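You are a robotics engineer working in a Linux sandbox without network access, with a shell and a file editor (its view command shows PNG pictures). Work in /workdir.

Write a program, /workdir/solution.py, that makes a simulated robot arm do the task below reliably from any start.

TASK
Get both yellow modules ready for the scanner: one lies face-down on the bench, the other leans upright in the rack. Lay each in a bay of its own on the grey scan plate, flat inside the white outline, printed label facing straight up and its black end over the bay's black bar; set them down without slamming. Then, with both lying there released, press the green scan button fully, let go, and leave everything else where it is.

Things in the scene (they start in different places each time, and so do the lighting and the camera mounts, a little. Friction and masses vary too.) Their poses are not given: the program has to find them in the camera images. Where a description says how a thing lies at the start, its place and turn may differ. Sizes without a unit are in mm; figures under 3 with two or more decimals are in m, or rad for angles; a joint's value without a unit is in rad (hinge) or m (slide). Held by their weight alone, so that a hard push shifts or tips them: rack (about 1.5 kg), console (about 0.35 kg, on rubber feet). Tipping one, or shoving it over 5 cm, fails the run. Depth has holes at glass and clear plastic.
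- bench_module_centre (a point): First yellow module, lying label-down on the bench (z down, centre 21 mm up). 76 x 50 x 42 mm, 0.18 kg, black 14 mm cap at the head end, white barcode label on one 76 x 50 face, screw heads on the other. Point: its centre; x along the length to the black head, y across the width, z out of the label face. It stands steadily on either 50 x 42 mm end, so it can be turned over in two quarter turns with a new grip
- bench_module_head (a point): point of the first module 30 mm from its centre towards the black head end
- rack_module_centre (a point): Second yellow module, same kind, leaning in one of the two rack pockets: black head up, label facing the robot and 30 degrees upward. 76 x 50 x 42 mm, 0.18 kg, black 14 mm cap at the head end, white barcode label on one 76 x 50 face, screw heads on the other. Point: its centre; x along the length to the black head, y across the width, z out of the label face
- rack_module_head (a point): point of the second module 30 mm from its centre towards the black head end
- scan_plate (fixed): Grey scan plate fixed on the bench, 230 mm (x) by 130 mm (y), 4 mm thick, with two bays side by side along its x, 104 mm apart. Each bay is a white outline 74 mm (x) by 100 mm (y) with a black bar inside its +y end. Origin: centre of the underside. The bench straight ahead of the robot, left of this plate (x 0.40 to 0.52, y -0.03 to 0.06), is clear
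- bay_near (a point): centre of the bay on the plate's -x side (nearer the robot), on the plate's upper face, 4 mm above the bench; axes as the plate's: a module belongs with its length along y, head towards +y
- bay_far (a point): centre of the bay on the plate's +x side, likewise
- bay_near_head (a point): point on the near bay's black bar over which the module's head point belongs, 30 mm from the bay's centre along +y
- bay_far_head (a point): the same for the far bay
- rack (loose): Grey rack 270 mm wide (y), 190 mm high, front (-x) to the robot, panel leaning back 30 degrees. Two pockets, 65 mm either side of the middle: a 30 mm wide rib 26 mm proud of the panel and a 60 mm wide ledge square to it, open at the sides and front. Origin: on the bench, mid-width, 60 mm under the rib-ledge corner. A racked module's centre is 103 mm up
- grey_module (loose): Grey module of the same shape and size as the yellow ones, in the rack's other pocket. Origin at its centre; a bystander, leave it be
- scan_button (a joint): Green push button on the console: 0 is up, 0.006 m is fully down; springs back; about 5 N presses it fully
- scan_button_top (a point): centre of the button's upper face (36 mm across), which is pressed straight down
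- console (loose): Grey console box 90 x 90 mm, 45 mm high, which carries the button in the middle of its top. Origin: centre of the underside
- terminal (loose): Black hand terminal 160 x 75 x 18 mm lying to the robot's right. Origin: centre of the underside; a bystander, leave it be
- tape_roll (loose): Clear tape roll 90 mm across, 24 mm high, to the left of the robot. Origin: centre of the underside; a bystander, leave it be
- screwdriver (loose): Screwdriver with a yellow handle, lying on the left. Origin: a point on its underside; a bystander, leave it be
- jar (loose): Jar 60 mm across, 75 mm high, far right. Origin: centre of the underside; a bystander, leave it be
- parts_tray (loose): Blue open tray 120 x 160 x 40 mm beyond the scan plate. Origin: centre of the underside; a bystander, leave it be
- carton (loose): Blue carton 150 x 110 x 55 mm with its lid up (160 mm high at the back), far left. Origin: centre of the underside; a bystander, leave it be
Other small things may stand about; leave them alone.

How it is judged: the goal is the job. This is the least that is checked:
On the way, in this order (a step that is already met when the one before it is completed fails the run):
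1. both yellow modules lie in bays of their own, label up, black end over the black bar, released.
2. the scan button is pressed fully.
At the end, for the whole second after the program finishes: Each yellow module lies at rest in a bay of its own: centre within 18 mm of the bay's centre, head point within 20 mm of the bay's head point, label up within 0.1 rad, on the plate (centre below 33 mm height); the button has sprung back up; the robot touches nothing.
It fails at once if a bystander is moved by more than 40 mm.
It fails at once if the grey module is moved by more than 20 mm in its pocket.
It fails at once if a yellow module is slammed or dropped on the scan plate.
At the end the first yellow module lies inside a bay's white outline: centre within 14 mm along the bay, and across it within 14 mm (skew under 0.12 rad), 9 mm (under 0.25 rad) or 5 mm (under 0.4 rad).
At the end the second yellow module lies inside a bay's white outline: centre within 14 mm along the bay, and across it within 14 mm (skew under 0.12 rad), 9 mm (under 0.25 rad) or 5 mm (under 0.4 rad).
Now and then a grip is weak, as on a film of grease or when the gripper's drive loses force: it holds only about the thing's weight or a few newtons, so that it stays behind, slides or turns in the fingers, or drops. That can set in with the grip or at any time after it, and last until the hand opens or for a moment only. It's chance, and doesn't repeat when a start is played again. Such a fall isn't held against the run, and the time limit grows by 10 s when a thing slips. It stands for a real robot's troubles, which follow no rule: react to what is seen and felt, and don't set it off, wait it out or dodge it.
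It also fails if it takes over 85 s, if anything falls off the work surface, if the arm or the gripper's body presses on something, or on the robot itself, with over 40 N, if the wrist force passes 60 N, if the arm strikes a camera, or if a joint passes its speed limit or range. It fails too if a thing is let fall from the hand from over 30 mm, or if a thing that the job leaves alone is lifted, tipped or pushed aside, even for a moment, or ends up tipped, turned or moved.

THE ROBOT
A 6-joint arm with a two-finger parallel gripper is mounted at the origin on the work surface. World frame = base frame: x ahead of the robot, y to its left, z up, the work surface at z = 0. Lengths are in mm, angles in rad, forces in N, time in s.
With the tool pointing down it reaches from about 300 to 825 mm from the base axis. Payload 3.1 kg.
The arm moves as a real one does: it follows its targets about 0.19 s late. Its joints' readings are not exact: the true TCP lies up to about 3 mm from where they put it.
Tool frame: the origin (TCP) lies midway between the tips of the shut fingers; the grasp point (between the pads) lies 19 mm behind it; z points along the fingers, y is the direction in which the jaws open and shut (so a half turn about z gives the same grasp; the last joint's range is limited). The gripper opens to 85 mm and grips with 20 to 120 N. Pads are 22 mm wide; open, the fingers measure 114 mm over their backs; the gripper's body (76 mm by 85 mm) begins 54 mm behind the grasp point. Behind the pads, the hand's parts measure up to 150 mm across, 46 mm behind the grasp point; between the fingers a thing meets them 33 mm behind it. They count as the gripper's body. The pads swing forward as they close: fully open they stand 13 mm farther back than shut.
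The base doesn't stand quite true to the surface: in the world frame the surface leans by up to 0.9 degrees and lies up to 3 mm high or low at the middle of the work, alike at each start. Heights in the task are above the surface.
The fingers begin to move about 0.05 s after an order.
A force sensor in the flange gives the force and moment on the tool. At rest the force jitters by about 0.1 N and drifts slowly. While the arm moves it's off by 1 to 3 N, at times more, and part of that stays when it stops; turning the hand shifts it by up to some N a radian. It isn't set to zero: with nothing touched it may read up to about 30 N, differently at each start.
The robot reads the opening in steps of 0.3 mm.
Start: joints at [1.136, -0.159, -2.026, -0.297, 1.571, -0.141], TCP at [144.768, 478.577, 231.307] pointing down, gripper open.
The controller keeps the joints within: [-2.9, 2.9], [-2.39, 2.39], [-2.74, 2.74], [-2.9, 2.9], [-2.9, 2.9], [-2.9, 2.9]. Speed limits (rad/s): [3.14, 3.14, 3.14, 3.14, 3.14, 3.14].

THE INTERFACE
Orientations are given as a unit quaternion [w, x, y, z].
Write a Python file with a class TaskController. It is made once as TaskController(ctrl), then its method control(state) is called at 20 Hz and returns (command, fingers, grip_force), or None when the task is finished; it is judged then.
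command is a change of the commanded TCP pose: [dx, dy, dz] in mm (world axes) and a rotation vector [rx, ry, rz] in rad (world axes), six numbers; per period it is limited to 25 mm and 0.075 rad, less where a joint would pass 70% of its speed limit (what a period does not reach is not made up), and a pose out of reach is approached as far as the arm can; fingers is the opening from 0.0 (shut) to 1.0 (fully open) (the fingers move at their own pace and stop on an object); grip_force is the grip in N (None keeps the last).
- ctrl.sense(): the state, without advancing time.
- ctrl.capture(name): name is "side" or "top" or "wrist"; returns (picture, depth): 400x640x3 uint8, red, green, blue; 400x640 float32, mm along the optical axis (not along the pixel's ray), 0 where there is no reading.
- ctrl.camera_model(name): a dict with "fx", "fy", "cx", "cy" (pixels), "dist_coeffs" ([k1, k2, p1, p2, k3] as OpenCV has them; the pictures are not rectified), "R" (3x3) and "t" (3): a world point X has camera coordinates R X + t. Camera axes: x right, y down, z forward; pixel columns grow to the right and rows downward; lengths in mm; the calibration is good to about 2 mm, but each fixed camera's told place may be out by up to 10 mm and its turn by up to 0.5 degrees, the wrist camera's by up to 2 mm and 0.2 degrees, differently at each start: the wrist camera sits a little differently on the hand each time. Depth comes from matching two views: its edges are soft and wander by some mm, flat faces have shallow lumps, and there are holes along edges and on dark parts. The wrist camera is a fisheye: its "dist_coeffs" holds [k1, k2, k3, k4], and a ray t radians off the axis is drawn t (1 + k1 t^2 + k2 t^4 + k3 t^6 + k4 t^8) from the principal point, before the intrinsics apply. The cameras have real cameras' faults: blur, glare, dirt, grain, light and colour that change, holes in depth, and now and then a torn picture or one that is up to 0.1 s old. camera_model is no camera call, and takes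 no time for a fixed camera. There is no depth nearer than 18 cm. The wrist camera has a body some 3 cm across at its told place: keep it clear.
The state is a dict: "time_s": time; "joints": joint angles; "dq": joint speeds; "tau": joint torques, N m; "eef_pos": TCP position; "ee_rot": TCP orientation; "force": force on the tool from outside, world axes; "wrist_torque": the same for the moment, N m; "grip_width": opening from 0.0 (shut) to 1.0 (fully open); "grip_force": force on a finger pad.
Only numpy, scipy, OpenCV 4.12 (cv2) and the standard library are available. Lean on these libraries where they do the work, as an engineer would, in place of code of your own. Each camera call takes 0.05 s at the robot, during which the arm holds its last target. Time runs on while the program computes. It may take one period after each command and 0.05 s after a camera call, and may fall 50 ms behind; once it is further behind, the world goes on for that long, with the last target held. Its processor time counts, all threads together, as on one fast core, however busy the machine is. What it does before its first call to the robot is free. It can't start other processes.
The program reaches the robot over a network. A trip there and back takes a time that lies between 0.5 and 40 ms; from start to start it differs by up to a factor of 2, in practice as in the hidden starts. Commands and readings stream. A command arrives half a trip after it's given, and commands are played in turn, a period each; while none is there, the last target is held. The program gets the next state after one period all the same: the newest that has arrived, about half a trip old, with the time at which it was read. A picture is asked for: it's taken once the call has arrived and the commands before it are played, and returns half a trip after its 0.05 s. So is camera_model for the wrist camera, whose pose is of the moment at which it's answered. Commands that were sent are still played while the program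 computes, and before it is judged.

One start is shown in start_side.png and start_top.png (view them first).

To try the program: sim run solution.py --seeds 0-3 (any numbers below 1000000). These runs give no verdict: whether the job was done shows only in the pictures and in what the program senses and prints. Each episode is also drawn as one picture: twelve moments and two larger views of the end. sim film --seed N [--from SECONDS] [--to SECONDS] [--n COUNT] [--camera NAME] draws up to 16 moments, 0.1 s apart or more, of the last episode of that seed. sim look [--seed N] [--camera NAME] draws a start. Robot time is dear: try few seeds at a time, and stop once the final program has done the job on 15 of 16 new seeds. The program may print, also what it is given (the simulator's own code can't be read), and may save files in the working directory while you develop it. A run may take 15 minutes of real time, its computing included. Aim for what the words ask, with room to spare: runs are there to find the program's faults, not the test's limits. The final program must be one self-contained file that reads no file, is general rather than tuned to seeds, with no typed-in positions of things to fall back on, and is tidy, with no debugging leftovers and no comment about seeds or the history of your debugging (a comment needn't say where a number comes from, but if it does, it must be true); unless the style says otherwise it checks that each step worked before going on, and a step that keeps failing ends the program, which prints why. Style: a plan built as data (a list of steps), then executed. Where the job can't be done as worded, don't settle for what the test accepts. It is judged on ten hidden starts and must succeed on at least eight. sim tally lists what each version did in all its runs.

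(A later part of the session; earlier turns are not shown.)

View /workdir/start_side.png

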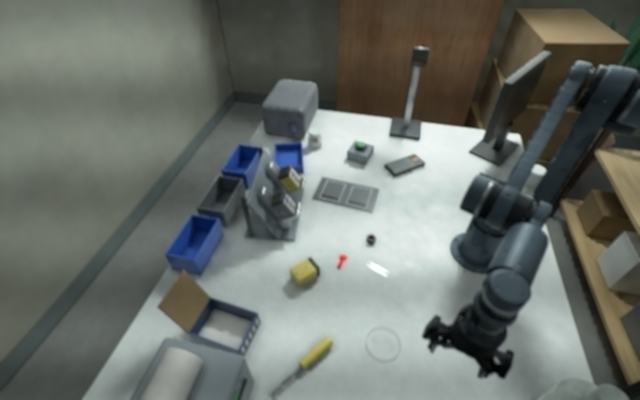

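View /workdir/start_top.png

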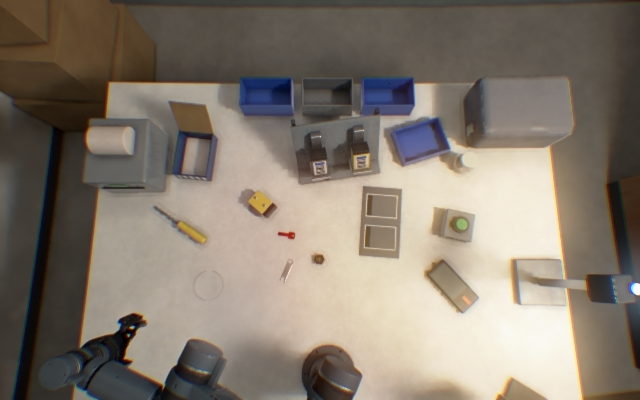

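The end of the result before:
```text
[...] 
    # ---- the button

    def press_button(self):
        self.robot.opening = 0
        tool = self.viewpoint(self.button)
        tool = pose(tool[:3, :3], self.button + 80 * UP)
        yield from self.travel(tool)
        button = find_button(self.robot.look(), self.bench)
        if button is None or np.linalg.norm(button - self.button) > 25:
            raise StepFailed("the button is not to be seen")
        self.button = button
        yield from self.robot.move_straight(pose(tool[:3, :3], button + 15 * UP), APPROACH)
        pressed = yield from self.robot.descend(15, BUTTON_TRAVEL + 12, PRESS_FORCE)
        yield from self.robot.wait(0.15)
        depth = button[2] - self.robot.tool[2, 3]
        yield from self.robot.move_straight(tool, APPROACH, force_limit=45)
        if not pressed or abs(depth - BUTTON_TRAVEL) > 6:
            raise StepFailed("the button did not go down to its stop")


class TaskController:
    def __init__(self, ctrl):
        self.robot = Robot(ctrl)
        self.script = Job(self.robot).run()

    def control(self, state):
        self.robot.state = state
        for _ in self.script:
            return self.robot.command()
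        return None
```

```bash
cd /workdir; PYTHONPATH=dev python3 - <<'EOF'
from ed import *
rep('"""A step kept failing, or there is no safe way to go on."""','"""There is no way to go on, so trying again is of no use."""')
rep("import itertools\n","import itertools\nfrom collections import deque\n")
rep("turn(coords[..., [3, 4, 5]] * [1, 1, 0])","turn(coords[..., 3:] * [1, 1, 0])")
between('def find_button','        if abs(np.sqrt(moments','''def find_button(view, bench, near=None):
    """Centre of the button's upper face, or None. Green, or near, says where; depth gives the outline."""
    heights = bench.height(view.points)
    if near is None:
        green = view.solid & view.green & (heights > 52) & (heights < 80)
        _, labels, stats, _ = cv2.connectedComponentsWithStats(green.astype(np.uint8))
        largest = 1 + np.argsort(-stats[1:, cv2.CC_STAT_AREA])[:4]
        places = [view.points[labels == label].mean(0) for label in largest if stats[label, cv2.CC_STAT_AREA] >= 15]
    else:
        places = [near]
    high = view.points[view.solid & (heights > 50)]
    for place in places:
        around = high[np.linalg.norm(high[:, :2] - place[:2], axis=1) < 42]
        if len(around) < 100:
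            continue
        face = around[around[:, 2] > np.percentile(around[:, 2], 90) - 4.5]
        moments = cv2.moments(cv2.convexHull(np.ascontiguousarray(face[:, :2])))
''')
rep('''        button = find_button(self.robot.look(), self.bench)
        if button is None or np.linalg.norm(button - self.button) > 25:''','''        button = find_button(self.robot.look(), self.bench, near=self.button)
        if button is None:''')
rep('''    """The pixels in and around one yellow patch, against which module poses are scored."""

    def __init__(self, view, patch):
        hull = filled_hull(patch)
''','''    """The pixels in and around one patch of a picture, against which module poses are scored."""

    def __init__(self, view, patch, use_colour=True):
        hull = filled_hull(patch)
        self.use_colour = use_colour
''')
rep('''        total = (misfit[hit & self.measured].sum() + np.sum(self.hull & ~body)
                 + 0.7 * np.sum(hit & wrong_colour(yellow, self.yellowness)))
        return total''','''        total = misfit[hit & self.measured].sum()
        if not self.use_colour:
            return total / np.sum(self.hull & self.measured)
        total += np.sum(self.hull & ~body) + 0.7 * np.sum(hit & wrong_colour(yellow, self.yellowness))
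        return total''')
rep('''def fit_held_module(''','''def confirm_by_depth(view, module):
    """The refined pose of a module that is about where expected, though glare hides its colour; or None."""
    patch = silhouette(view, module, 0) & view.solid
    if patch.sum() < 1000:
        return None
    cost, refined = Sighting(view, patch, use_colour=False).refine(module, 250)
    distance, angle = difference(refined, module)
    return refined if cost < -0.3 and distance < 12 and angle < 0.15 else None


def fit_held_module(''')
rep('''def wrong_colour(''','''def silhouette(view, module, margin):
    """The pixels that a module covers when grown by margin."""
    mask = np.zeros(view.depth.shape, np.uint8)
    outline = view.project(to_world(module, CORNERS + margin * np.sign(CORNERS)))
    return cv2.fillConvexPoly(mask, cv2.convexHull(np.rint(outline).astype(np.int32)), 1) > 0


def wrong_colour(''')
between("    keep = view.solid.astype(np.uint8)\n","    cloud[:, 2] = bench.height(cloud)\n    return cloud",'''    cloud = view.points[view.solid & ~np.any([silhouette(view, module, margin) for module in modules], 0)]
''')
rep('''            fits = find_modules(self.robot.look(), self.bench, self.modules, None if anywhere else self.module[:3, 3])
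''','''            view = self.robot.look()
            fits = find_modules(view, self.bench, self.modules, None if anywhere else self.module[:3, 3])
''')
rep('''                self.modules[self.active] = seen[0]
                return True
        return False
''','''                self.modules[self.active] = seen[0]
                return True
        confirmed = None if anywhere else confirm_by_depth(view, self.module)
        if confirmed is not None:
            self.modules[self.active] = confirmed
        return confirmed is not None
''')
rep('''        """Move along a trajectory; stop and fail on an unexpected force or when check does."""
        baseline = self.force
''','''        """Move along a trajectory; stop and fail on a sudden force, or when check does."""
        recent = deque([self.force], maxlen=15)
''')
rep('''            if np.linalg.norm(self.force - baseline) > force_limit:''','''            recent.append(self.force)
            if np.linalg.norm(recent[-1] - recent[0]) > force_limit:''')
rep("[:2, 3]) < 12 and difference(held, self.module)[1] < 0.3","[:2, 3]) < 20 and difference(held, self.module)[1] < 0.35")
rep('''            if self.bench.height(held[:3, 3]) - half_height(held) < HOVER / 2:
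                yield from self.robot.move_straight(raised(self.robot.target, HOVER), APPROACH)
''','''            yield from self.robot.move_straight(raised(self.robot.target, HOVER), APPROACH, check=self.feel_grip)
''')
rep("(410, 190, 410, 0, -0.3, 0.1)","(410, 190, 410, 0.08, -0.28, 0.35)")
rep('''            if len(self.waiting()) == 0:
                return
''','''            if not self.waiting():
                return
''')
rep('''                raise StepFailed("a module is missing from its bay")
''','''                raise StepFailed("a module is missing from its bay")
            offset = min(np.linalg.inv(self.bays) @ self.module, key=lambda offset: np.linalg.norm(offset[:3, 3]))
            print(f"module {index + 1} lies {offset[0, 3]:+.1f} mm along and {offset[1, 3]:+.1f} mm across its bay, "
                  f"turned by {difference(offset, np.eye(4))[1]:.2f} rad")
''')
save()
EOF
awk 'length>120' solution.py; sed -n 355,800p solution.py
cat > dev/t10.py <<'EOF'
from show import *
rng=np.random.default_rng(0)
for s in sys.argv[1:]:
    L,P,E=load(s); b=Bench([p['v'] for p in P[1:3]]); o=[]
    for p in P[3:-2]:
        if p['step'] in('aim','release','inspect_bays'):
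            e=p['mods'][p['active']]; f=find_modules(p['v'],b,p['mods'],e[:3,3]); c=confirm_by_depth(p['v'],e); w=confirm_by_depth(p['v'],e@pose(turn([0,1.57,0])))
            if f: o.append('None' if c is None else '%.1f/%.2f'%difference(c,min(f,key=lambda f:f[0])[1])+('' if w is None else 'WRONG'))
        if p['step']=='press_button':
            a=find_button(p['v'],b); o.append(str((find_button(p['v'],b,a+[6,-6,0])-a).round(1)))
    print(s,*o)
EOF
export OPENBLAS_NUM_THREADS=1; python3 dev/t10.py 8 16 21 24 27 100 101 102 103 104
```

```text
    if view.lens.fisheye:
        hidden[View.FINGER_ROW:] |= view.depth[View.FINGER_ROW:] == 0
    hidden = cv2.dilate(hidden.astype(np.uint8), np.ones((5, 5), np.uint8))
    known = cv2.remap(hidden, pixels, None, cv2.INTER_NEAREST, borderValue=1) == 0
    return fine_detail(cv2.remap(grey, pixels, None, cv2.INTER_LINEAR, borderValue=1.0), known, cell)


def match_plate(view, bench, middle, span, yaws, cell):
    """Best match of the plate within span of middle: its score, centre and yaw."""
    size = int(280 / cell)
    slack = int(span / cell)
    detail = np.clip(plan_view(view, bench, middle, cell, size + 2 * slack), -0.3, 0.3)
    detail[::2, ::2] += 0.01  # so that a blank region matches nothing
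    matches = []
    for yaw in yaws:
        template = plate_template(yaw, cell, size)
        template = fine_detail(template, np.ones_like(template), cell)
        scores = cv2.matchTemplate(detail, template, cv2.TM_CCORR_NORMED)
        _, score, _, (column, row) = cv2.minMaxLoc(scores)
        matches.append((score, middle + (np.array([row, column]) - slack) * cell, yaw))
    return max(matches, key=lambda match: match[0])


def find_plate(view, bench, near=None):
    """Pose of the plate's upper face, or None."""
    if near is None:
        _, centre, yaw = match_plate(view, bench, view.origin[:2] + [80, 0], 260, np.arange(-0.8, 0.81, 0.08), 4.0)
        span = 10
    else:
        centre, yaw, span = near[:2, 3], np.arctan2(near[1, 0], near[0, 0]), 35
    _, centre, yaw = match_plate(view, bench, centre, span, yaw + np.linspace(-0.05, 0.05, 5), 2.0)
    score, centre, yaw = match_plate(view, bench, centre, 3, yaw + np.linspace(-0.016, 0.016, 5), 1.0)
    return pose(turn(yaw * UP), bench.point(centre, PLATE_THICKNESS)) if score > 0.35 else None


def find_button(view, bench, near=None):
    """Centre of the button's upper face, or None. Green, or near, says where; depth gives the outline."""
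    heights = bench.height(view.points)
    if near is None:
        green = view.solid & view.green & (heights > 52) & (heights < 80)
        _, labels, stats, _ = cv2.connectedComponentsWithStats(green.astype(np.uint8))
        largest = 1 + np.argsort(-stats[1:, cv2.CC_STAT_AREA])[:4]
        places = [view.points[labels == label].mean(0) for label in largest if stats[label, cv2.CC_STAT_AREA] >= 15]
    else:
        places = [near]
    high = view.points[view.solid & (heights > 50)]
    for place in places:
        around = high[np.linalg.norm(high[:, :2] - place[:2], axis=1) < 42]
        if len(around) < 100:
            continue
        face = around[around[:, 2] > np.percentile(around[:, 2], 90) - 4.5]
        moments = cv2.moments(cv2.convexHull(np.ascontiguousarray(face[:, :2])))
        if abs(np.sqrt(moments["m00"] / np.pi) - BUTTON_RADIUS) < 5:
            return np.array([moments["m10"] / moments["m00"], moments["m01"] / moments["m00"], np.median(face[:, 2])])
    return None


# ---------------------------------------------------------------- finding the modules

GOOD_FIT = 0.05


def cast_rays(module, origin, rays):
    """For each ray: whether it meets the module, at what depth, and if on the body or on its yellow."""
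    start, direction = to_local(module, origin), (rays @ module[:3, :3]).T + 1e-9
    middle, spread = -start[:, None] / direction, HALF[:, None] / np.abs(direction)
    depth = (middle - spread).max(0)
    hit = depth < (middle + spread).min(0)
    x, y, z = start[:, None] + depth * direction
    body = hit & (x < CAP_START)
    label = (z > HALF[2] - 0.01) & (np.abs(y) < 20) & (np.abs(x + 9) < 27)
    return hit, depth, body, body & ~label


def silhouette(view, module, margin):
    """The pixels that a module covers when grown by margin."""
    mask = np.zeros(view.depth.shape, np.uint8)
    outline = view.project(to_world(module, CORNERS + margin * np.sign(CORNERS)))
    return cv2.fillConvexPoly(mask, cv2.convexHull(np.rint(outline).astype(np.int32)), 1) > 0


def wrong_colour(yellow, yellowness):
    return np.where(yellow, yellowness < 1, yellowness > 2.2)


def main_plane(points):
    """Middle, normal and inliers of the plane that holds most of the points."""
    a, b, c = points[np.random.default_rng(0).integers(len(points), size=(3, 120))]
    normals = np.cross(b - a, c - a)
    inliers = np.abs(normals @ points.T - np.sum(normals * a, 1)[:, None]) < 1.5 * np.linalg.norm(
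        normals, axis=1, keepdims=True)
    inliers = inliers[inliers.sum(1).argmax()]
    middle = points[inliers].mean(0)
    return middle, np.linalg.svd(points[inliers] - middle, full_matrices=False)[2][2], inliers


class Sighting:
    """The pixels in and around one patch of a picture, against which module poses are scored."""

    def __init__(self, view, patch, use_colour=True):
        hull = filled_hull(patch)
        self.use_colour = use_colour
        self.origin = view.origin
        self.surface = view.points[hull & view.solid].astype(float)
        left, top, width, height = cv2.boundingRect(hull.astype(np.uint8))
        margin = int(28 * view.lens.matrix[0, 0] / np.median(view.depth[patch]))
        stride = max(1, round(np.sqrt((width + 2 * margin) * (height + 2 * margin) / 3000)))
        chosen = np.zeros_like(hull)
        chosen[max(top - margin, 0):top + height + margin:stride,
               max(left - margin, 0):left + width + margin:stride] = True
        chosen[View.FINGER_ROW:] &= (hull | (view.depth > 0))[View.FINGER_ROW:]
        self.rays, self.depth = view.rays[chosen].astype(float), view.depth[chosen]
        self.hull, self.yellowness, self.measured = hull[chosen], view.yellowness[chosen], view.solid[chosen]

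    def cost(self, module):
        """Near -0.5 for a perfect fit, above 0 for a wrong one."""
        hit, depth, body, yellow = cast_rays(module, self.origin, self.rays)
        misfit = np.minimum(((depth - self.depth) / 5) ** 2, np.where(depth < self.depth, 2.0, 1.0)) - 0.5
        total = misfit[hit & self.measured].sum()
        if not self.use_colour:
            return total / np.sum(self.hull & self.measured)
        total += np.sum(self.hull & ~body) + 0.7 * np.sum(hit & wrong_colour(yellow, self.yellowness))
        return total / max(np.sum(hit | self.hull), 1)

    def guesses(self):
        """Poses with a face in the patch's main plane: for each way round, the best of four corners."""
        points = self.surface[::1 + len(self.surface) // 600]
        middle, normal, inliers = main_plane(points)
        normal = normal * np.sign(normal @ (self.origin - middle))
        axes = Rotation.align_vectors([normal], [UP])[0].as_matrix()
        angle = np.radians(cv2.minAreaRect(((points - middle) @ axes)[:, :2].astype(np.float32))[2])
        if np.sum(~inliers) > 80:
            second = main_plane(points[~inliers])[1] @ axes
            if abs(second[2]) < 0.3:
                angle = np.arctan2(second[1], second[0])
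        axes = axes @ turn(angle * UP)
        low, high = np.percentile((points - middle) @ axes, [1, 99], axis=0)
        body_centre = np.array([(CAP_START - HALF[0]) / 2, 0, 0])
        guesses = []
        for box in BOX_TURNS:
            half = np.abs(box) @ (HALF + body_centre)
            centres = itertools.product(*zip((low + half - 1)[:2], (high - half + 1)[:2]), [-half[2]])
            poses = [pose(axes @ box, middle + axes @ (centre - box @ body_centre)) for centre in centres]
            guesses.append(min(((self.cost(guess), guess) for guess in poses), key=lambda guess: guess[0]))
        return [guess for _, guess in sorted(guesses, key=lambda guess: guess[0])]

    def refine(self, module, evaluations):
        def moved(change):
            return module @ pose(turn(change[3:] / 45), change[:3])

        result = optimize.minimize(
            lambda change: self.cost(moved(change)), np.zeros(6), method="Nelder-Mead",
            options={"initial_simplex": np.vstack([np.zeros(6), 3 * np.eye(6)]),
                     "maxfev": evaluations, "xatol": 0.2, "fatol": 2e-3})
        return result.fun, moved(result.x)

    def fit(self, expected):
        """Cost and pose of the best fit. An expected pose wins where the picture cannot tell."""
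        fits = [self.refine(start, 50) for start in self.guesses()[:3] + expected]

        def surprise(module):
            return 0.0 if any(difference(module, known)[1] < 0.5 for known in expected) else 0.05

        return self.refine(min(fits, key=lambda fit: fit[0] + surprise(fit[1]))[1], 220)


def find_modules(view, bench, expected=(), around=None):
    """(cost, pose) of the modules in a wrist view; with around, only of those near that point.

    A module that is partly out of the picture has a higher cost.
    """
    free = view.yellow & view.solid
    points = view.points[free]
    keep = (bench.height(points) > 6) & (bench.height(points) < 220)
    if around is not None:
        keep &= np.linalg.norm(points - around, axis=1) < 85
    found = []
    for _ in range(5):
        tall = keep & (bench.height(points) > 35)
        if tall.sum() < 30:
            break
        cells = np.clip((points[:, :2] + 1000) / 4, 0, 499).astype(int)
        occupied = np.zeros((500, 500), np.uint8)
        occupied[tuple(cells[tall].T)] = 1
        labels = cv2.connectedComponents(cv2.dilate(occupied, np.ones((3, 3), np.uint8)))[1][tuple(cells.T)]
        members = keep & (labels == np.bincount(labels[tall]).argmax())
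        if members.sum() < 60:
            break
        patch = np.zeros_like(free)
        patch[free] = members
        red, green, blue = (channel[patch] for channel in view.colours)
        if np.median((green - blue) / (red - blue)) < 0.6:  # brown, like cardboard
            keep &= ~members
            continue
        middle = points[members].mean(0)
        cost, module = Sighting(view, patch).fit(
            [known for known in expected if np.linalg.norm(known[:3, 3] - middle) < 55])
        if cost < GOOD_FIT:
            pixels = view.project(to_world(module, CORNERS))
            cost += 0.1 * np.sum(((pixels < 0) | (pixels > (640, View.FINGER_ROW + 30))).any(1))
            flat, angle = levelled(module)
            resting = angle < 0.12 and bench.height(flat[:3, 3]) < half_height(flat) + 12
            found.append((cost, flat if resting else module))
            explained = keep & (module_distance(module, points) < 8)
            members = explained if explained.sum() > members.sum() / 3 else members
        keep &= ~members
    return found


def confirm_by_depth(view, module):
    """The refined pose of a module that is about where expected, though glare hides its colour; or None."""
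    patch = silhouette(view, module, 0) & view.solid
    if patch.sum() < 1000:
        return None
    cost, refined = Sighting(view, patch, use_colour=False).refine(module, 250)
    distance, angle = difference(refined, module)
    return refined if cost < -0.3 and distance < 12 and angle < 0.15 else None


def fit_held_module(view, tool, hold):
    """Best pose of the held module in the tool frame, and how strongly the picture prefers it to hold.

    The module is too near for depth, but between the pads it can only slide and turn in one plane.
    Glare can wash yellow out, so pale pixels guide the fit but are no evidence of a slip.
    The pose is None if nothing fits.
    """
    window = np.s_[2::4, 120:500:4]
    origin = to_local(tool, view.origin)
    rays = view.lens.rays[window].reshape(-1, 3) @ (tool[:3, :3].T @ view.camera[:3, :3]).T
    yellow, brightness = view.yellow[window], view.colours[1][window]
    count, labels, stats, _ = cv2.connectedComponentsWithStats(
        cv2.dilate(yellow.astype(np.uint8), np.ones((3, 3), np.uint8)))
    if count < 2:
        return None, 1.0
    patches = np.bincount(labels[yellow & cast_rays(hold, origin, rays)[0].reshape(yellow.shape)], minlength=count)
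    on_module = patches > 0.15 * stats[:, cv2.CC_STAT_AREA]
    on_module[1 + (stats[1:, cv2.CC_STAT_AREA] + 3 * patches[1:]).argmax()] = True
    hull = filled_hull(yellow & on_module[labels])
    pale = ~yellow & (brightness > 0.75 * np.percentile(brightness, 95))
    pixels = np.array([hull, yellow, view.yellowness[window] > 2.2, pale]).reshape(4, -1)

    def moved(change):
        return pose(turn([0, change[2] / 45, 0]) @ hold[:3, :3], hold[:3, 3] + [change[0], change[3], change[1]])

    def cost(change, stride=1, pale_weight=0.3):
        hit, _, body, expected = cast_rays(moved(change), origin, rays[::stride])
        inside, maybe_yellow, surely_yellow, washed_out = pixels[:, ::stride]
        wrong = (np.sum(inside & ~body) + np.sum(expected & ~maybe_yellow & ~washed_out)
                 + 0.5 * np.sum(body & ~expected & surely_yellow) + 0.5 * np.sum(hit & ~body & washed_out)
                 + pale_weight * np.sum(body & ~inside))
        return wrong / max(np.sum(inside), 600 / stride) + 0.01 * max(abs(change[3]) - 2, 0) ** 2

    def refine(start):
        return optimize.minimize(cost, start, method="Nelder-Mead", options={
            "initial_simplex": start + np.vstack([np.zeros(4), np.diag([3, 3, 3, 1.5])]),
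            "maxfev": 80, "xatol": 0.3, "fatol": 2e-3})

    best = refine(np.zeros(4))
    if best.fun > 0.25 or np.abs(best.x).max() > 6:
        grid = itertools.product((-24, -12, 0, 12, 24), (-6, 6, 18, 30), range(-60, 61, 12), [0])
        starts = sorted(grid, key=partial(cost, stride=7))[:3]
        best = min([best] + [refine(np.array(start, float)) for start in starts], key=lambda fit: fit.fun)
    unmoved = min(cost((*change, best.x[3]), pale_weight=0) for change in itertools.product((-2, 2), repeat=3))
    evidence = min(unmoved, cost((0, 0, 0, best.x[3]), pale_weight=0)) - cost(best.x, pale_weight=0)
    return moved(best.x * (1, 1, 1, 0)) if best.fun < 0.6 else None, evidence


# ---------------------------------------------------------------- obstacles

def scenery(view, bench, modules, margin):
    """A view's points, with z as height above the bench, but for those on or smeared round the modules."""
    cloud = view.points[view.solid & ~np.any([silhouette(view, module, margin) for module in modules], 0)]
    cloud[:, 2] = bench.height(cloud)
    return cloud


def routes(start, end):
    """Ways from start to end, in tool coordinates: direct, upright, or over the clear area, ever higher."""
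    yield start, end
    for height in (75, 110, 150, 200, 260, 330):
        first, last = (np.r_[corner[:2], max(corner[2], height), corner[3:]] for corner in (start, end))
        middle = (first + last) / 2
        upright = (1, 1, 1, 0.3, 0.3, 1)
        yield start, first, last, end
        yield start, first, middle * upright, last, end
        yield start, first, np.r_[CLEAR_MIDDLE, middle[2:]] * upright, last, end


class Obstacles:
    """Distance field of all that stands on the bench, apart from the two modules."""

    CELL, CORNER, SHAPE, LAYERS, RANGE = 5.0, np.array([110.0, -720.0]), (150, 270), 60, 16

    def __init__(self, bench, wrist_clouds, top_cloud, modules):
        """Clouds are points with z as height above the bench; the top one fills in what the others miss."""
        self.bench = bench
        heights, overview = self.height_map(np.vstack(wrist_clouds)), self.height_map(top_cloud)
        unseen = ndimage.binary_dilation(heights == -np.inf) & (overview > 60) | (heights == -np.inf)
        heights[unseen] = np.maximum(heights, overview)[unseen]
        unknown = heights == -np.inf
        heights = heights[tuple(ndimage.distance_transform_edt(unknown, return_distances=False, return_indices=True))]
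        for module in modules:
            self.fill_under(heights, raised(module, -bench.level(module[:3, 3])))
        self.heights = heights
        layers = np.array([cv2.distanceTransform((heights < max(layer - 0.5, 1.6) * self.CELL).astype(np.uint8),
                                                 cv2.DIST_L2, cv2.DIST_MASK_PRECISE)
                           for layer in range(self.LAYERS)])
        layers = np.clip(layers - 0.5, 0, self.RANGE) ** 2
        squares = layers.copy()
        for gap in range(1, self.RANGE):
            np.minimum(squares[gap:], layers[:-gap] + gap**2, out=squares[gap:])
        self.field = np.sqrt(squares) * self.CELL

    def cells(self, points):
        cells = np.rint((points[:, :2] - self.CORNER) / self.CELL).astype(int)
        inside = ((cells >= 0) & (cells < self.SHAPE)).all(1)
        return tuple(cells[inside].T), points[inside, 2]

    def height_map(self, cloud):
        """Highest point in each cell, leaving out lone points."""
        heights = np.full(self.SHAPE, -np.inf, np.float32)
        np.maximum.at(heights, *self.cells(cloud))
        return np.minimum(heights, ndimage.rank_filter(heights, -3, size=3) + 5)

    def fill_under(self, heights, module):
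        """Whatever a module rests on is hidden, so count all below it as solid."""
        grid = np.array(list(itertools.product(*[np.linspace(-h + 3, h - 3, 18) for h in HALF])))
        underside = np.full(self.SHAPE, np.inf, np.float32)
        np.minimum.at(underside, *self.cells(to_world(module, grid)))
        covered = underside < np.inf
        heights[covered] = underside[covered] - 5

    def sphere_clearance(self, centres, radii, modules):
        heights = self.bench.height(centres)
        index = [heights / self.CELL, *np.moveaxis((centres[..., :2] - self.CORNER) / self.CELL, -1, 0)]
        distance = np.minimum(ndimage.map_coordinates(self.field, index, order=1, mode="nearest"), heights)
        for module in modules:
            near = np.abs(centres[..., 1] - module[1, 3]) < 110
            near[near] = np.abs(centres[near] - module[:3, 3]).max(-1) < 110
            distance[near] = np.minimum(distance[near], module_distance(module, centres[near]))
        return (distance - radii).min(-1)

    def clearance(self, tools, modules, hold=None):
        """Least gap between the robot, with its load, and the scene; -inf where the arm cannot go."""
        _, usable, arm = solve_arm(tools)
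        centres, radii = [arm, to_world(tools, HAND[:, :3])], [ARM_RADII, HAND[:, 3]]
        if hold is not None:
            centres.append(to_world(tools @ hold, LOAD[:, :3]))
            radii.append(LOAD[:, 3])
        gaps = self.sphere_clearance(np.concatenate(centres, -2), np.concatenate(radii), modules)
        return np.where(usable, gaps, -np.inf)

    def path(self, start, end, modules, hold=None):
        """The lowest trajectory from start to end that keeps clear."""
        ends = self.clearance(np.array([start, end]), modules, hold)
        best, best_gap = None, -np.inf
        for corners in routes(tool_coords(start), tool_coords(end)):
            tools = trajectory(corners, FAST)
            gaps = self.clearance(tools, modules, hold)
            # Close to either end the path need be no clearer than that end is.
            for tool, gap in zip((start, end), ends):
                away = np.linalg.norm(tools[:, :3, 3] - tool[:3, 3], axis=1) + 200 * np.linalg.norm(
                    tools[:, :3, :3] - tool[:3, :3], axis=(1, 2))
                shortfall = GOOD_CLEARANCE + 1 - np.clip(gap, -30, GOOD_CLEARANCE + 1)
                gaps = gaps + shortfall * np.clip(1.5 - away / 80, 0, 1)
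            if gaps.min() > best_gap + 1:
                best, best_gap = tools, gaps.min()
            if best_gap >= GOOD_CLEARANCE:
                break
        if best_gap < 2 * LEAST_CLEARANCE:
            raise StepFailed("there is no clear path")
        return best


# ---------------------------------------------------------------- choosing grips

def grip_table():
    """Tool poses in the module frame: across its width or its thickness, from all round."""
    grips, costs = [], []
    for axis, angle, side in itertools.product((1, 2), np.radians(np.arange(0, 360, 5)), (-1, 1)):
        jaw = np.eye(3)[axis]
        toward_hand = turn(angle * jaw)[:, 0]
        rotation = np.stack([np.cross(toward_hand, side * jaw), side * jaw, -toward_hand], 1)
        grip = pose(rotation, toward_hand * max(np.abs(toward_hand) @ HALF - GRIP_DEPTH, -8))
        camera = to_world(grip, HAND[-1:, :3])[0]
        # The camera watches the hold by the yellow it sees, and sees little of that from over the cap.
        over_cap = camera[0] / np.linalg.norm(camera)
        if over_cap < 0.955:
            grips.append(grip)
            costs.append(15 * max(over_cap - 0.8, 0) + (1 if axis == 2 else 0))
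    return np.array(grips), np.array(costs)


GRIPS, GRIP_COSTS = grip_table()
REGRIP_TIME, USUAL_TRAVEL_TIME = 11.0, 2.0


@dataclass
class Transfer:
    """Pick a module with a grip (tool pose in the module's frame) and set it down at target."""
    grip: np.ndarray
    target: np.ndarray
    cost: float


def gap_cost(gaps):
    """Cost, in seconds, of working with so little clearance."""
    shortfall = np.clip(GOOD_CLEARANCE - gaps, 0, GOOD_CLEARANCE)
    return np.where(gaps < LEAST_CLEARANCE, np.inf, 0.02 * shortfall**2)


def contact_costs(obstacles, poses, grips, others):
    """Cost of having the hand round a module, for every module pose and grip."""
    tools = poses[:, None] @ grips
    tilts = np.arccos(np.clip(-tools[..., 2, 2], -1, 1))
    gaps = np.where(tilts < MAX_TILT, np.inf, -np.inf)
    for distance in (0, STANDOFF / 2, STANDOFF):
        live = gaps >= LEAST_CLEARANCE
        gaps[live] = np.minimum(gaps[live], obstacles.clearance(backed_off(tools[live], distance), others))
    return gap_cost(gaps) + 1.5 * tilts**4


def travel_time(a, b):
    """Rough time to move between configurations given as joint angles."""
    return np.linalg.norm((a - b) * [1.5, 1, 1, 0.7, 0.7, 0.7], axis=-1)


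ON_END = [turn([0, np.pi / 2, 0]), turn([0, -np.pi / 2, 0])]
ON_FACE = [turn([quarters * np.pi / 2, 0, 0]) for quarters in (0, 2, 1, 3)]  # label up, down, sideways
YAWS = turn(np.radians(np.arange(0, 360, 15))[:, None] * UP)


def resting_poses(area, half, spots, rotations):
    """Module poses that fit on a free rectangle: on each of its spots, with each rotation, at every yaw."""
    poses = np.concatenate([pose(YAWS @ rotation, (*spot, half_height(rotation)))
                            for spot, rotation in itertools.product(spots, rotations)])
    return area @ poses[(np.abs(to_world(poses, CORNERS)[..., :2]) < np.add(half, 4)).all((1, 2))]


def away_from(poses, modules):
    for module in modules:
        poses = poses[module_distance(module, to_world(poses, CORNERS)).min(1) > 15]
        poses = poses[module_distance(module, poses[:, :3, 3]) > 45]
    return poses


8 1.2/0.02 1.3/0.01 0.7/0.01 0.9/0.01 0.9/0.01 0.7/0.02 0.5/0.01 102.2/0.01 101.8/0.01
16 0.3/0.01 0.2/0.01 0.8/0.01 0.9/0.01 1.0/0.03 2.1/0.00 0.9/0.01 0.8/0.01 0.2/0.02 0.6/0.02 103.5/0.01 103.1/0.02 1.3/0.04 [0. 0. 0.]
21 0.3/0.02 0.3/0.01 0.6/0.01 0.2/0.01 1.2/0.02 1.0/0.01 0.5/0.06 102.8/0.02 103.8/0.01 [0. 0. 0.]
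24 0.2/0.03 0.8/0.02 1.0/0.04 0.9/0.01 0.4/0.01 104.2/0.02 103.5/0.04 103.7/0.02 1.2/0.04 [0. 0. 0.]
27 2.1/0.01 1.0/0.01 1.0/0.03 1.0/0.01 0.4/0.02 0.9/0.01 1.2/0.02 1.4/0.02 104.6/0.01 103.8/0.01 0.8/0.01 [0. 0. 0.]
100 0.4/0.01 0.3/0.01 0.6/0.00 0.6/0.01 0.5/0.02 0.4/0.01 105.1/0.01 105.6/0.01 0.8/0.02 [0. 0. 0.]
101 0.6/0.00 0.4/0.02 0.5/0.00 0.9/0.01 0.3/0.00 0.4/0.01 0.9/0.00 0.3/0.01 103.7/0.01 [0. 0. 0.]
102 1.3/0.01 0.6/0.00 0.8/0.03 1.1/0.01 0.6/0.01 0.7/0.01 103.8/0.01 0.7/0.02 104.3/0.02 [0. 0. 0.]
103 0.4/0.02 0.3/0.04 0.4/0.02 0.6/0.00 0.2/0.03 6.8/0.04 0.6/0.02 0.8/0.03 0.3/0.01 [0. 0. 0.]
104 1.6/0.03 0.4/0.02 0.7/0.02 0.2/0.01 0.7/0.01 0.3/0.02 0.9/0.01 0.1/0.01 0.1/0.01 0.7/0.01 1.3/0.06 104.6/0.03 1.2/0.02 [0. 0. 0.]
```

```bash
cd /workdir; PYTHONPATH=dev python3 - <<'EOF'
from ed import *
between('''        After a grip that has felt weak''','''        slide, angle = difference(seen''','''        If the grip has felt firm all along, only a clear wrist picture is believed to show a slip.
        """
        self.feel_grip()
        felt, self.weakened = self.weakened, False
        for _ in range(2):
            seen, evidence = fit_held_module(self.robot.look(), self.robot.tool, self.hold)
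            if seen is not None and evidence < (0.015 if felt else 0.15):
                return 0.0, False
        if seen is None:
            if felt:
                raise StepFailed("it has moved out of sight in the fingers")
            return 0.0, False
''')
rep("        self.heights = heights\n","")
rep("GOOD_FIT = 0.05\n","GOOD_FIT = 0.05  # highest Sighting.cost that counts as a module\n")
save()
EOF
sed -i 's/ims.append(cv2.resize(cv2.applyColorMap(np.clip(j.obstacles.heights.*interpolation=0)); dry/ims.append(np.zeros((9,9,3))); dry/' dev/t3.py; export OPENBLAS_NUM_THREADS=1; python3 dev/t3.py | cut -c1-150 | grep -v "^  "; sed -n '/^def on_plate/,/def take_overview/p' solution.py; sim run solution.py --seeds 2000-2003
```

```text
seed 8 survey 0.01 0.88
seed 9 survey 0.01 0.69
seed 11 survey 0.01 0.55
seed 13 survey 0.01 0.52
seed 21 survey 0.01 0.69
seed 24 survey 0.01 0.61
27 pop from empty list
seed 16 survey 0.01 0.85
def on_plate(plate, poses):
    return (np.abs(to_local(plate, poses[:, :3, 3])[:, :2]) < PLATE_HALF).all(1)


def regrip_poses(bench, plate, module, others, rotations):
    """Where a module may wait for a new grip: the clear area, the plate, or the place where it lies now.

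    Also returns each pose's cost: on the plate it had better not stand, for it could topple there.
    """
    clear_area = pose(position=bench.point(np.array(CLEAR_MIDDLE), 0))
    poses = [resting_poses(clear_area, CLEAR_HALF, [(0, 0), *itertools.product((-32, 32), (-17, 17))], rotations),
             resting_poses(plate, PLATE_HALF, [(x, 0) for x in BAY_OFFSETS], rotations)]
    if abs(module[2, 2]) > 0.999 and bench.height(module[:3, 3]) < HALF[2] + 4:
        under = pose(turn(np.arctan2(module[1, 0], module[0, 0]) * UP), module[:3, 3] - HALF[2] * UP)
        poses.append(resting_poses(under, HALF[:2] + 4, [(0, 0)], rotations))
    poses = away_from(np.concatenate(poses), others)
    return poses, 3.0 * (on_plate(plate, poses) & (half_height(poses) > HALF[1]))


def plan_transfers(obstacles, tool, module, plate, bays, others):
    """For each bay, the first transfer of the best way there, with at most two new grips; or None."""
    pick = contact_costs(obstacles, module[None], GRIPS, others)[0] + GRIP_COSTS
    firsts, pick = GRIPS[pick < np.inf], pick[pick < np.inf]
    if not len(firsts):
        return [None] * len(bays)
    pick_joints = solve_arm(module @ firsts)[0]
    pick += travel_time(solve_arm(tool)[0], pick_joints)

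    def set_down_costs(poses):
        joints = solve_arm(poses[:, None] @ firsts)[0]
        return pick + contact_costs(obstacles, poses, firsts, others) + travel_time(pick_joints, joints), joints

    best = [Transfer(firsts[costs.argmin()], bay, costs.min()) for bay, costs in zip(bays, set_down_costs(bays)[0])]
    as_it_lies = [face for face in ON_FACE[1:] if face[2] @ module[2, :3] > 0.7]
    rests, rest_costs = regrip_poses(obstacles.bench, plate, module, others, ON_END + ON_FACE[:1] + as_it_lies)
    if len(rests) and max(transfer.cost for transfer in best) > REGRIP_TIME:
        to_rest, rest_joints = set_down_costs(rests)
        lay = contact_costs(obstacles, bays, GRIPS, others)
        for chosen in (lay.min(0) < np.inf, np.full(len(GRIPS), True)):  # the wider search only if need be
            if not chosen.any():
                continue
            grips = GRIPS[chosen]
            contact = contact_costs(obstacles, rests, grips, others)
            joints = solve_arm(rests[:, None] @ grips)[0]
            regrip = contact + GRIP_COSTS[chosen] + REGRIP_TIME + rest_costs[:, None]
            for index, bay in enumerate(bays):
                finish = regrip + lay[index, chosen] + travel_time(joints, solve_arm(bay @ grips)[0])
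                by_second_rest = (contact + finish.min(1, keepdims=True)).min(0) + 2 * USUAL_TRAVEL_TIME
                finish = np.minimum(finish, regrip + by_second_rest)
                short = np.argsort(to_rest.min(1) + finish.min(1))[:40]
                costs = (to_rest[short, :, None] + finish[short, None]
                         + travel_time(rest_joints[short, :, None], joints[short, None]))
                rest, first, _ = np.unravel_index(costs.argmin(), costs.shape)
                if costs.min() < best[index].cost:
                    best[index] = Transfer(firsts[first], rests[short[rest]], costs.min())
            if min(transfer.cost for transfer in best) < 3 * REGRIP_TIME:
                break
    return [transfer if transfer.cost < np.inf else None for transfer in best]


def plan_set_down(obstacles, tool, hold, module, plate, others):
    """The handiest resting pose, off the plate if possible, for a module that has slipped; or None."""
    rests, _ = regrip_poses(obstacles.bench, plate, module, others, ON_END + ON_FACE)
    if not len(rests):
        return None
    grip = np.linalg.inv(hold)
    righting = np.arccos(np.clip(rests[:, 2, :3] @ (tool @ hold)[2, :3], -1, 1))
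    costs = (contact_costs(obstacles, rests, grip[None], others)[:, 0] + 4 * righting + 10 * on_plate(plate, rests)
             + travel_time(solve_arm(tool)[0], solve_arm(rests @ grip)[0]))
    return rests[costs.argmin()] if costs.min() < np.inf else None


def gripped_width(hold):
    return 2 * np.abs(hold[1, :3]) @ HALF


def lies_in(module, bay):
    """Whether a module lies flat, label up and head forward, within a bay's outline."""
    offset = np.linalg.inv(bay) @ module
    footprint = np.abs(to_world(offset, CORNERS)).max(0)
    return difference(module, bay)[1] < 0.12 and (footprint < HALF + (10, 10, 7)).all()


# ---------------------------------------------------------------- the robot

class Robot:
    """Motion and sensing. Methods that take time are generators that yield once a period."""

    def __init__(self, ctrl):
        self.ctrl = ctrl
        self.lenses = {name: Lens(ctrl.camera_model(name), name == "wrist") for name in ("top", "wrist")}
        self.state = ctrl.sense()
        self.target = self.sent = tool_pose([*START_TCP, 0, 0, START_YAW])
        self.opening = OPENING

    @property
    def tool(self):
        w, x, y, z = self.state["ee_rot"]
        return pose(Rotation.from_quat([x, y, z, w]).as_matrix(), self.state["eef_pos"])

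    @property
    def width(self):
        return self.state["grip_width"] * FULL_OPENING

    @property
    def grips_firmly(self):
        return self.state["grip_force"] > 0.8 * GRIP_FORCE

    @property
    def force(self):
        return np.array(self.state["force"], float)

    def command(self):
        """The command that takes the controller's target to ours."""
        rotation = Rotation.from_matrix(self.target[:3, :3] @ self.sent[:3, :3].T).as_rotvec()
        shift = self.target[:3, 3] - self.sent[:3, 3]
        share = 1 / max(1, np.linalg.norm(shift) / 24.5, np.linalg.norm(rotation) / 0.074)
        self.sent = pose(turn(share * rotation) @ self.sent[:3, :3], self.sent[:3, 3] + share * shift)
        return np.r_[shift, rotation] * share, self.opening / FULL_OPENING, GRIP_FORCE

    def look(self, name="wrist"):
        picture, depth = self.ctrl.capture(name)
        return View(picture, depth, self.ctrl.camera_model(name), self.lenses[name])

    def wait(self, seconds):
        for _ in range(round(seconds / PERIOD)):
            yield

    def settle(self):
        """Wait until the arm has caught up with its target."""
        yield from self.wait(0.2)
        for _ in range(14):
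            if np.abs(self.state["dq"]).max() < 0.025:
                break
            yield

    def stop(self):
        self.target = self.tool
        yield

    def follow(self, tools, force_limit=BUMP_FORCE, check=lambda: None):
        """Move along a trajectory; stop and fail on a sudden force, or when check does."""
        recent = deque([self.force], maxlen=15)
        for tool in itertools.chain(tools, [tools[-1]] * 3):
            self.target = tool
            yield
            recent.append(self.force)
            if np.linalg.norm(recent[-1] - recent[0]) > force_limit:
                yield from self.stop()
                raise StepFailed("the hand bumped into something")
            check()
        yield from self.settle()

    def move_straight(self, tool, speed, **guards):
        yield from self.follow(trajectory([tool_coords(self.target), tool_coords(tool)], speed), **guards)

    def descend(self, gap, overshoot, force, unsure=lambda: False):
        """Go down to a surface expected gap below; True if the force was met.

        The last part is taken at a creep, and all of it slowly while unsure says so.
        """
        start, readings = self.target, [self.force[2]]
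        travelled = speed = 0.0
        while travelled < gap + overshoot:
            speed = min(speed + 20, 1.7 * CREEP if unsure() else LOWER, max(CREEP, 6 * (gap - 4 - travelled)))
            travelled += speed * PERIOD
            self.target = raised(start, -travelled)
            yield
            push = self.force[2] - np.median(readings)
            if push > force:
                self.target = raised(start, self.tool[2, 3] - start[2, 3])
                yield
                return True
            if push < 1.5:
                readings.append(self.force[2])
        return False

    def move_fingers(self, openings):
        """Give the fingers one opening a period, then wait until they have stopped."""
        for opening in openings:
            self.opening = opening
            yield
        yield from self.wait(0.1)
        for _ in range(20):
            before = self.width
            yield from self.wait(0.1)
            if abs(self.width - before) < 0.5:
                break

    def close_on(self, width):
        """Shut the fingers, slowing down where they meet a thing of this width."""
        yield from self.move_fingers([*(width + np.array([3, 3, 3, 1.8, 0.6, -0.6, -1.8])), 0])

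    def open(self):
        yield from self.move_fingers([*(self.width + np.array([1.0, 2.0, 3.5])), OPENING])


# ---------------------------------------------------------------- the job

@dataclass
class Step:
    """A named action. If it fails, recover is run and the action is tried again."""
    name: str
    action: Callable
    tries: int = 1
    recover: Callable | None = None


def execute(steps):
    for step in steps:
        for attempt in range(1, step.tries + 1):
            try:
                if attempt > 1 and step.recover:
                    yield from step.recover()
                yield from step.action()
                break
            except StepFailed as failure:
                if attempt == step.tries:
                    raise StepFailed(f"{step.name}: {failure}") from None
                print(f"{step.name}: {failure}; trying again")


SURVEY_POSES = tool_pose([(410, 190, 410, 0.08, -0.28, 0.35), (410, -250, 410, 0, -0.3, -0.1),
                          (470, -330, 380, 0, -0.2, -0.4), (490, 60, 400, 0, -0.4, 0), (370, 150, 380, 0, 0, 0.3)])
MAX_TRANSFERS = 12


class Job:
    """What is known about the scene, and the steps that change it."""

    def __init__(self, robot):
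        self.robot = robot
        self.overview = self.bench = self.obstacles = self.plate = self.button = None
        self.modules = []  # last known poses
        self.active = 0  # index of the module being worked on
        self.hold = None  # its pose in the tool frame while it is gripped
        self.weakened = False  # whether the grip has felt weak since the hold was last measured
        self.suspect = False  # whether it has been weak at all since the fingers shut
        self.transfers = 0

    def plan(self):
        return [
            Step("take an overview", self.take_overview),
            Step("survey the bench", self.survey, tries=2),
            Step("lay the modules in the bays", self.lay_modules, tries=8, recover=self.recover),
            Step("press the scan button", self.press_button, tries=3, recover=self.rise),
        ]

    def transfer_plan(self, transfer):
        return [
            Step("aim at the module", partial(self.aim, transfer.grip)),
            Step("reach round it", partial(self.reach, transfer.grip)),
            Step("pick it up", partial(self.pick_up, transfer.grip)),
            Step("carry it", partial(self.carry, transfer.target)),
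            Step("lower it", partial(self.lower, transfer.target)),
            Step("let go of it", self.release),
        ]

    def run(self):
        try:
            yield from execute(self.plan())
            print("Done: both modules lie in their bays and the scan button was pressed.")
        except (StepFailed, JobFailed) as failure:
            print(f"Giving up. {failure}")

    @property
    def module(self):
        return self.modules[self.active]

    @property
    def others(self):
        return [self.modules[1 - self.active]]

    @property
    def bays(self):
        """Where a module belongs in each bay."""
        return self.plate @ pose(turn(np.pi / 2 * UP), [(x, 0, HALF[2]) for x in BAY_OFFSETS])

    # ---- looking

    def take_overview(self):
seed 2000: ran (49.86 s, 3.48 s of it while the program computed)
  peaks (forces smoothed over 0.04 s; joint_speed as a share of its limit): {'wrist_N': 17.34, 'joint_speed': 0.47}
  printed:
    module 1 lies -1.2 mm along and -1.9 mm across its bay, turned by 0.01 rad
    module 2 lies -1.4 mm along and -2.0 mm across its bay, turned by 0.00 rad
    Done: both modules lie in their bays and the scan button was pressed.
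seed 2001: ran (48.39 s, 3.37 s of it while the program computed)
  peaks (forces smoothed over 0.04 s; joint_speed as a share of its limit): {'wrist_N': 12.2, 'joint_speed': 0.52}
  printed:
    module 1 lies +2.1 mm along and -1.0 mm across its bay, turned by 0.00 rad
    module 2 lies +3.8 mm along and -2.2 mm across its bay, turned by 0.03 rad
    Done: both modules lie in their bays and the scan button was pressed.
seed 2002: ran (48.53 s, 3.25 s of it while the program computed)
  peaks (forces smoothed over 0.04 s; joint_speed as a share of its limit): {'wrist_N': 16.97, 'joint_speed': 0.56}
  printed:
    module 1 lies +1.0 mm along and -2.8 mm across its bay, turned by 0.00 rad
    module 2 lies +1.4 mm along and -2.6 mm across its bay, turned by 0.01 rad
    Done: both modules lie in their bays and the scan button was pressed.
seed 2003: ran (49.53 s, 3.33 s of it while the program computed)
  peaks (forces smoothed over 0.04 s; joint_speed as a share of its limit): {'wrist_N': 15.33, 'joint_speed': 0.59}
  printed:
    module 1 lies +0.8 mm along and -0.1 mm across its bay, turned by 0.00 rad
    module 2 lies +1.8 mm along and -0.2 mm across its bay, turned by 0.01 rad
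    Done: both modules lie in their bays and the scan button was pressed.
seed 2000 drawn, picture: /workdir/pics/film_26_2000.png
seed 2001 drawn, picture: /workdir/pics/film_26_2001.png
seed 2002 drawn, picture: /workdir/pics/film_26_2002.png
seed 2003 drawn, picture: /workdir/pics/film_26_2003.png
4 run
[ WARN:0@10.341] global loadsave.cpp:1063 imwrite_ Unsupported depth image for selected encoder is fallbacked to CV_8U.
```

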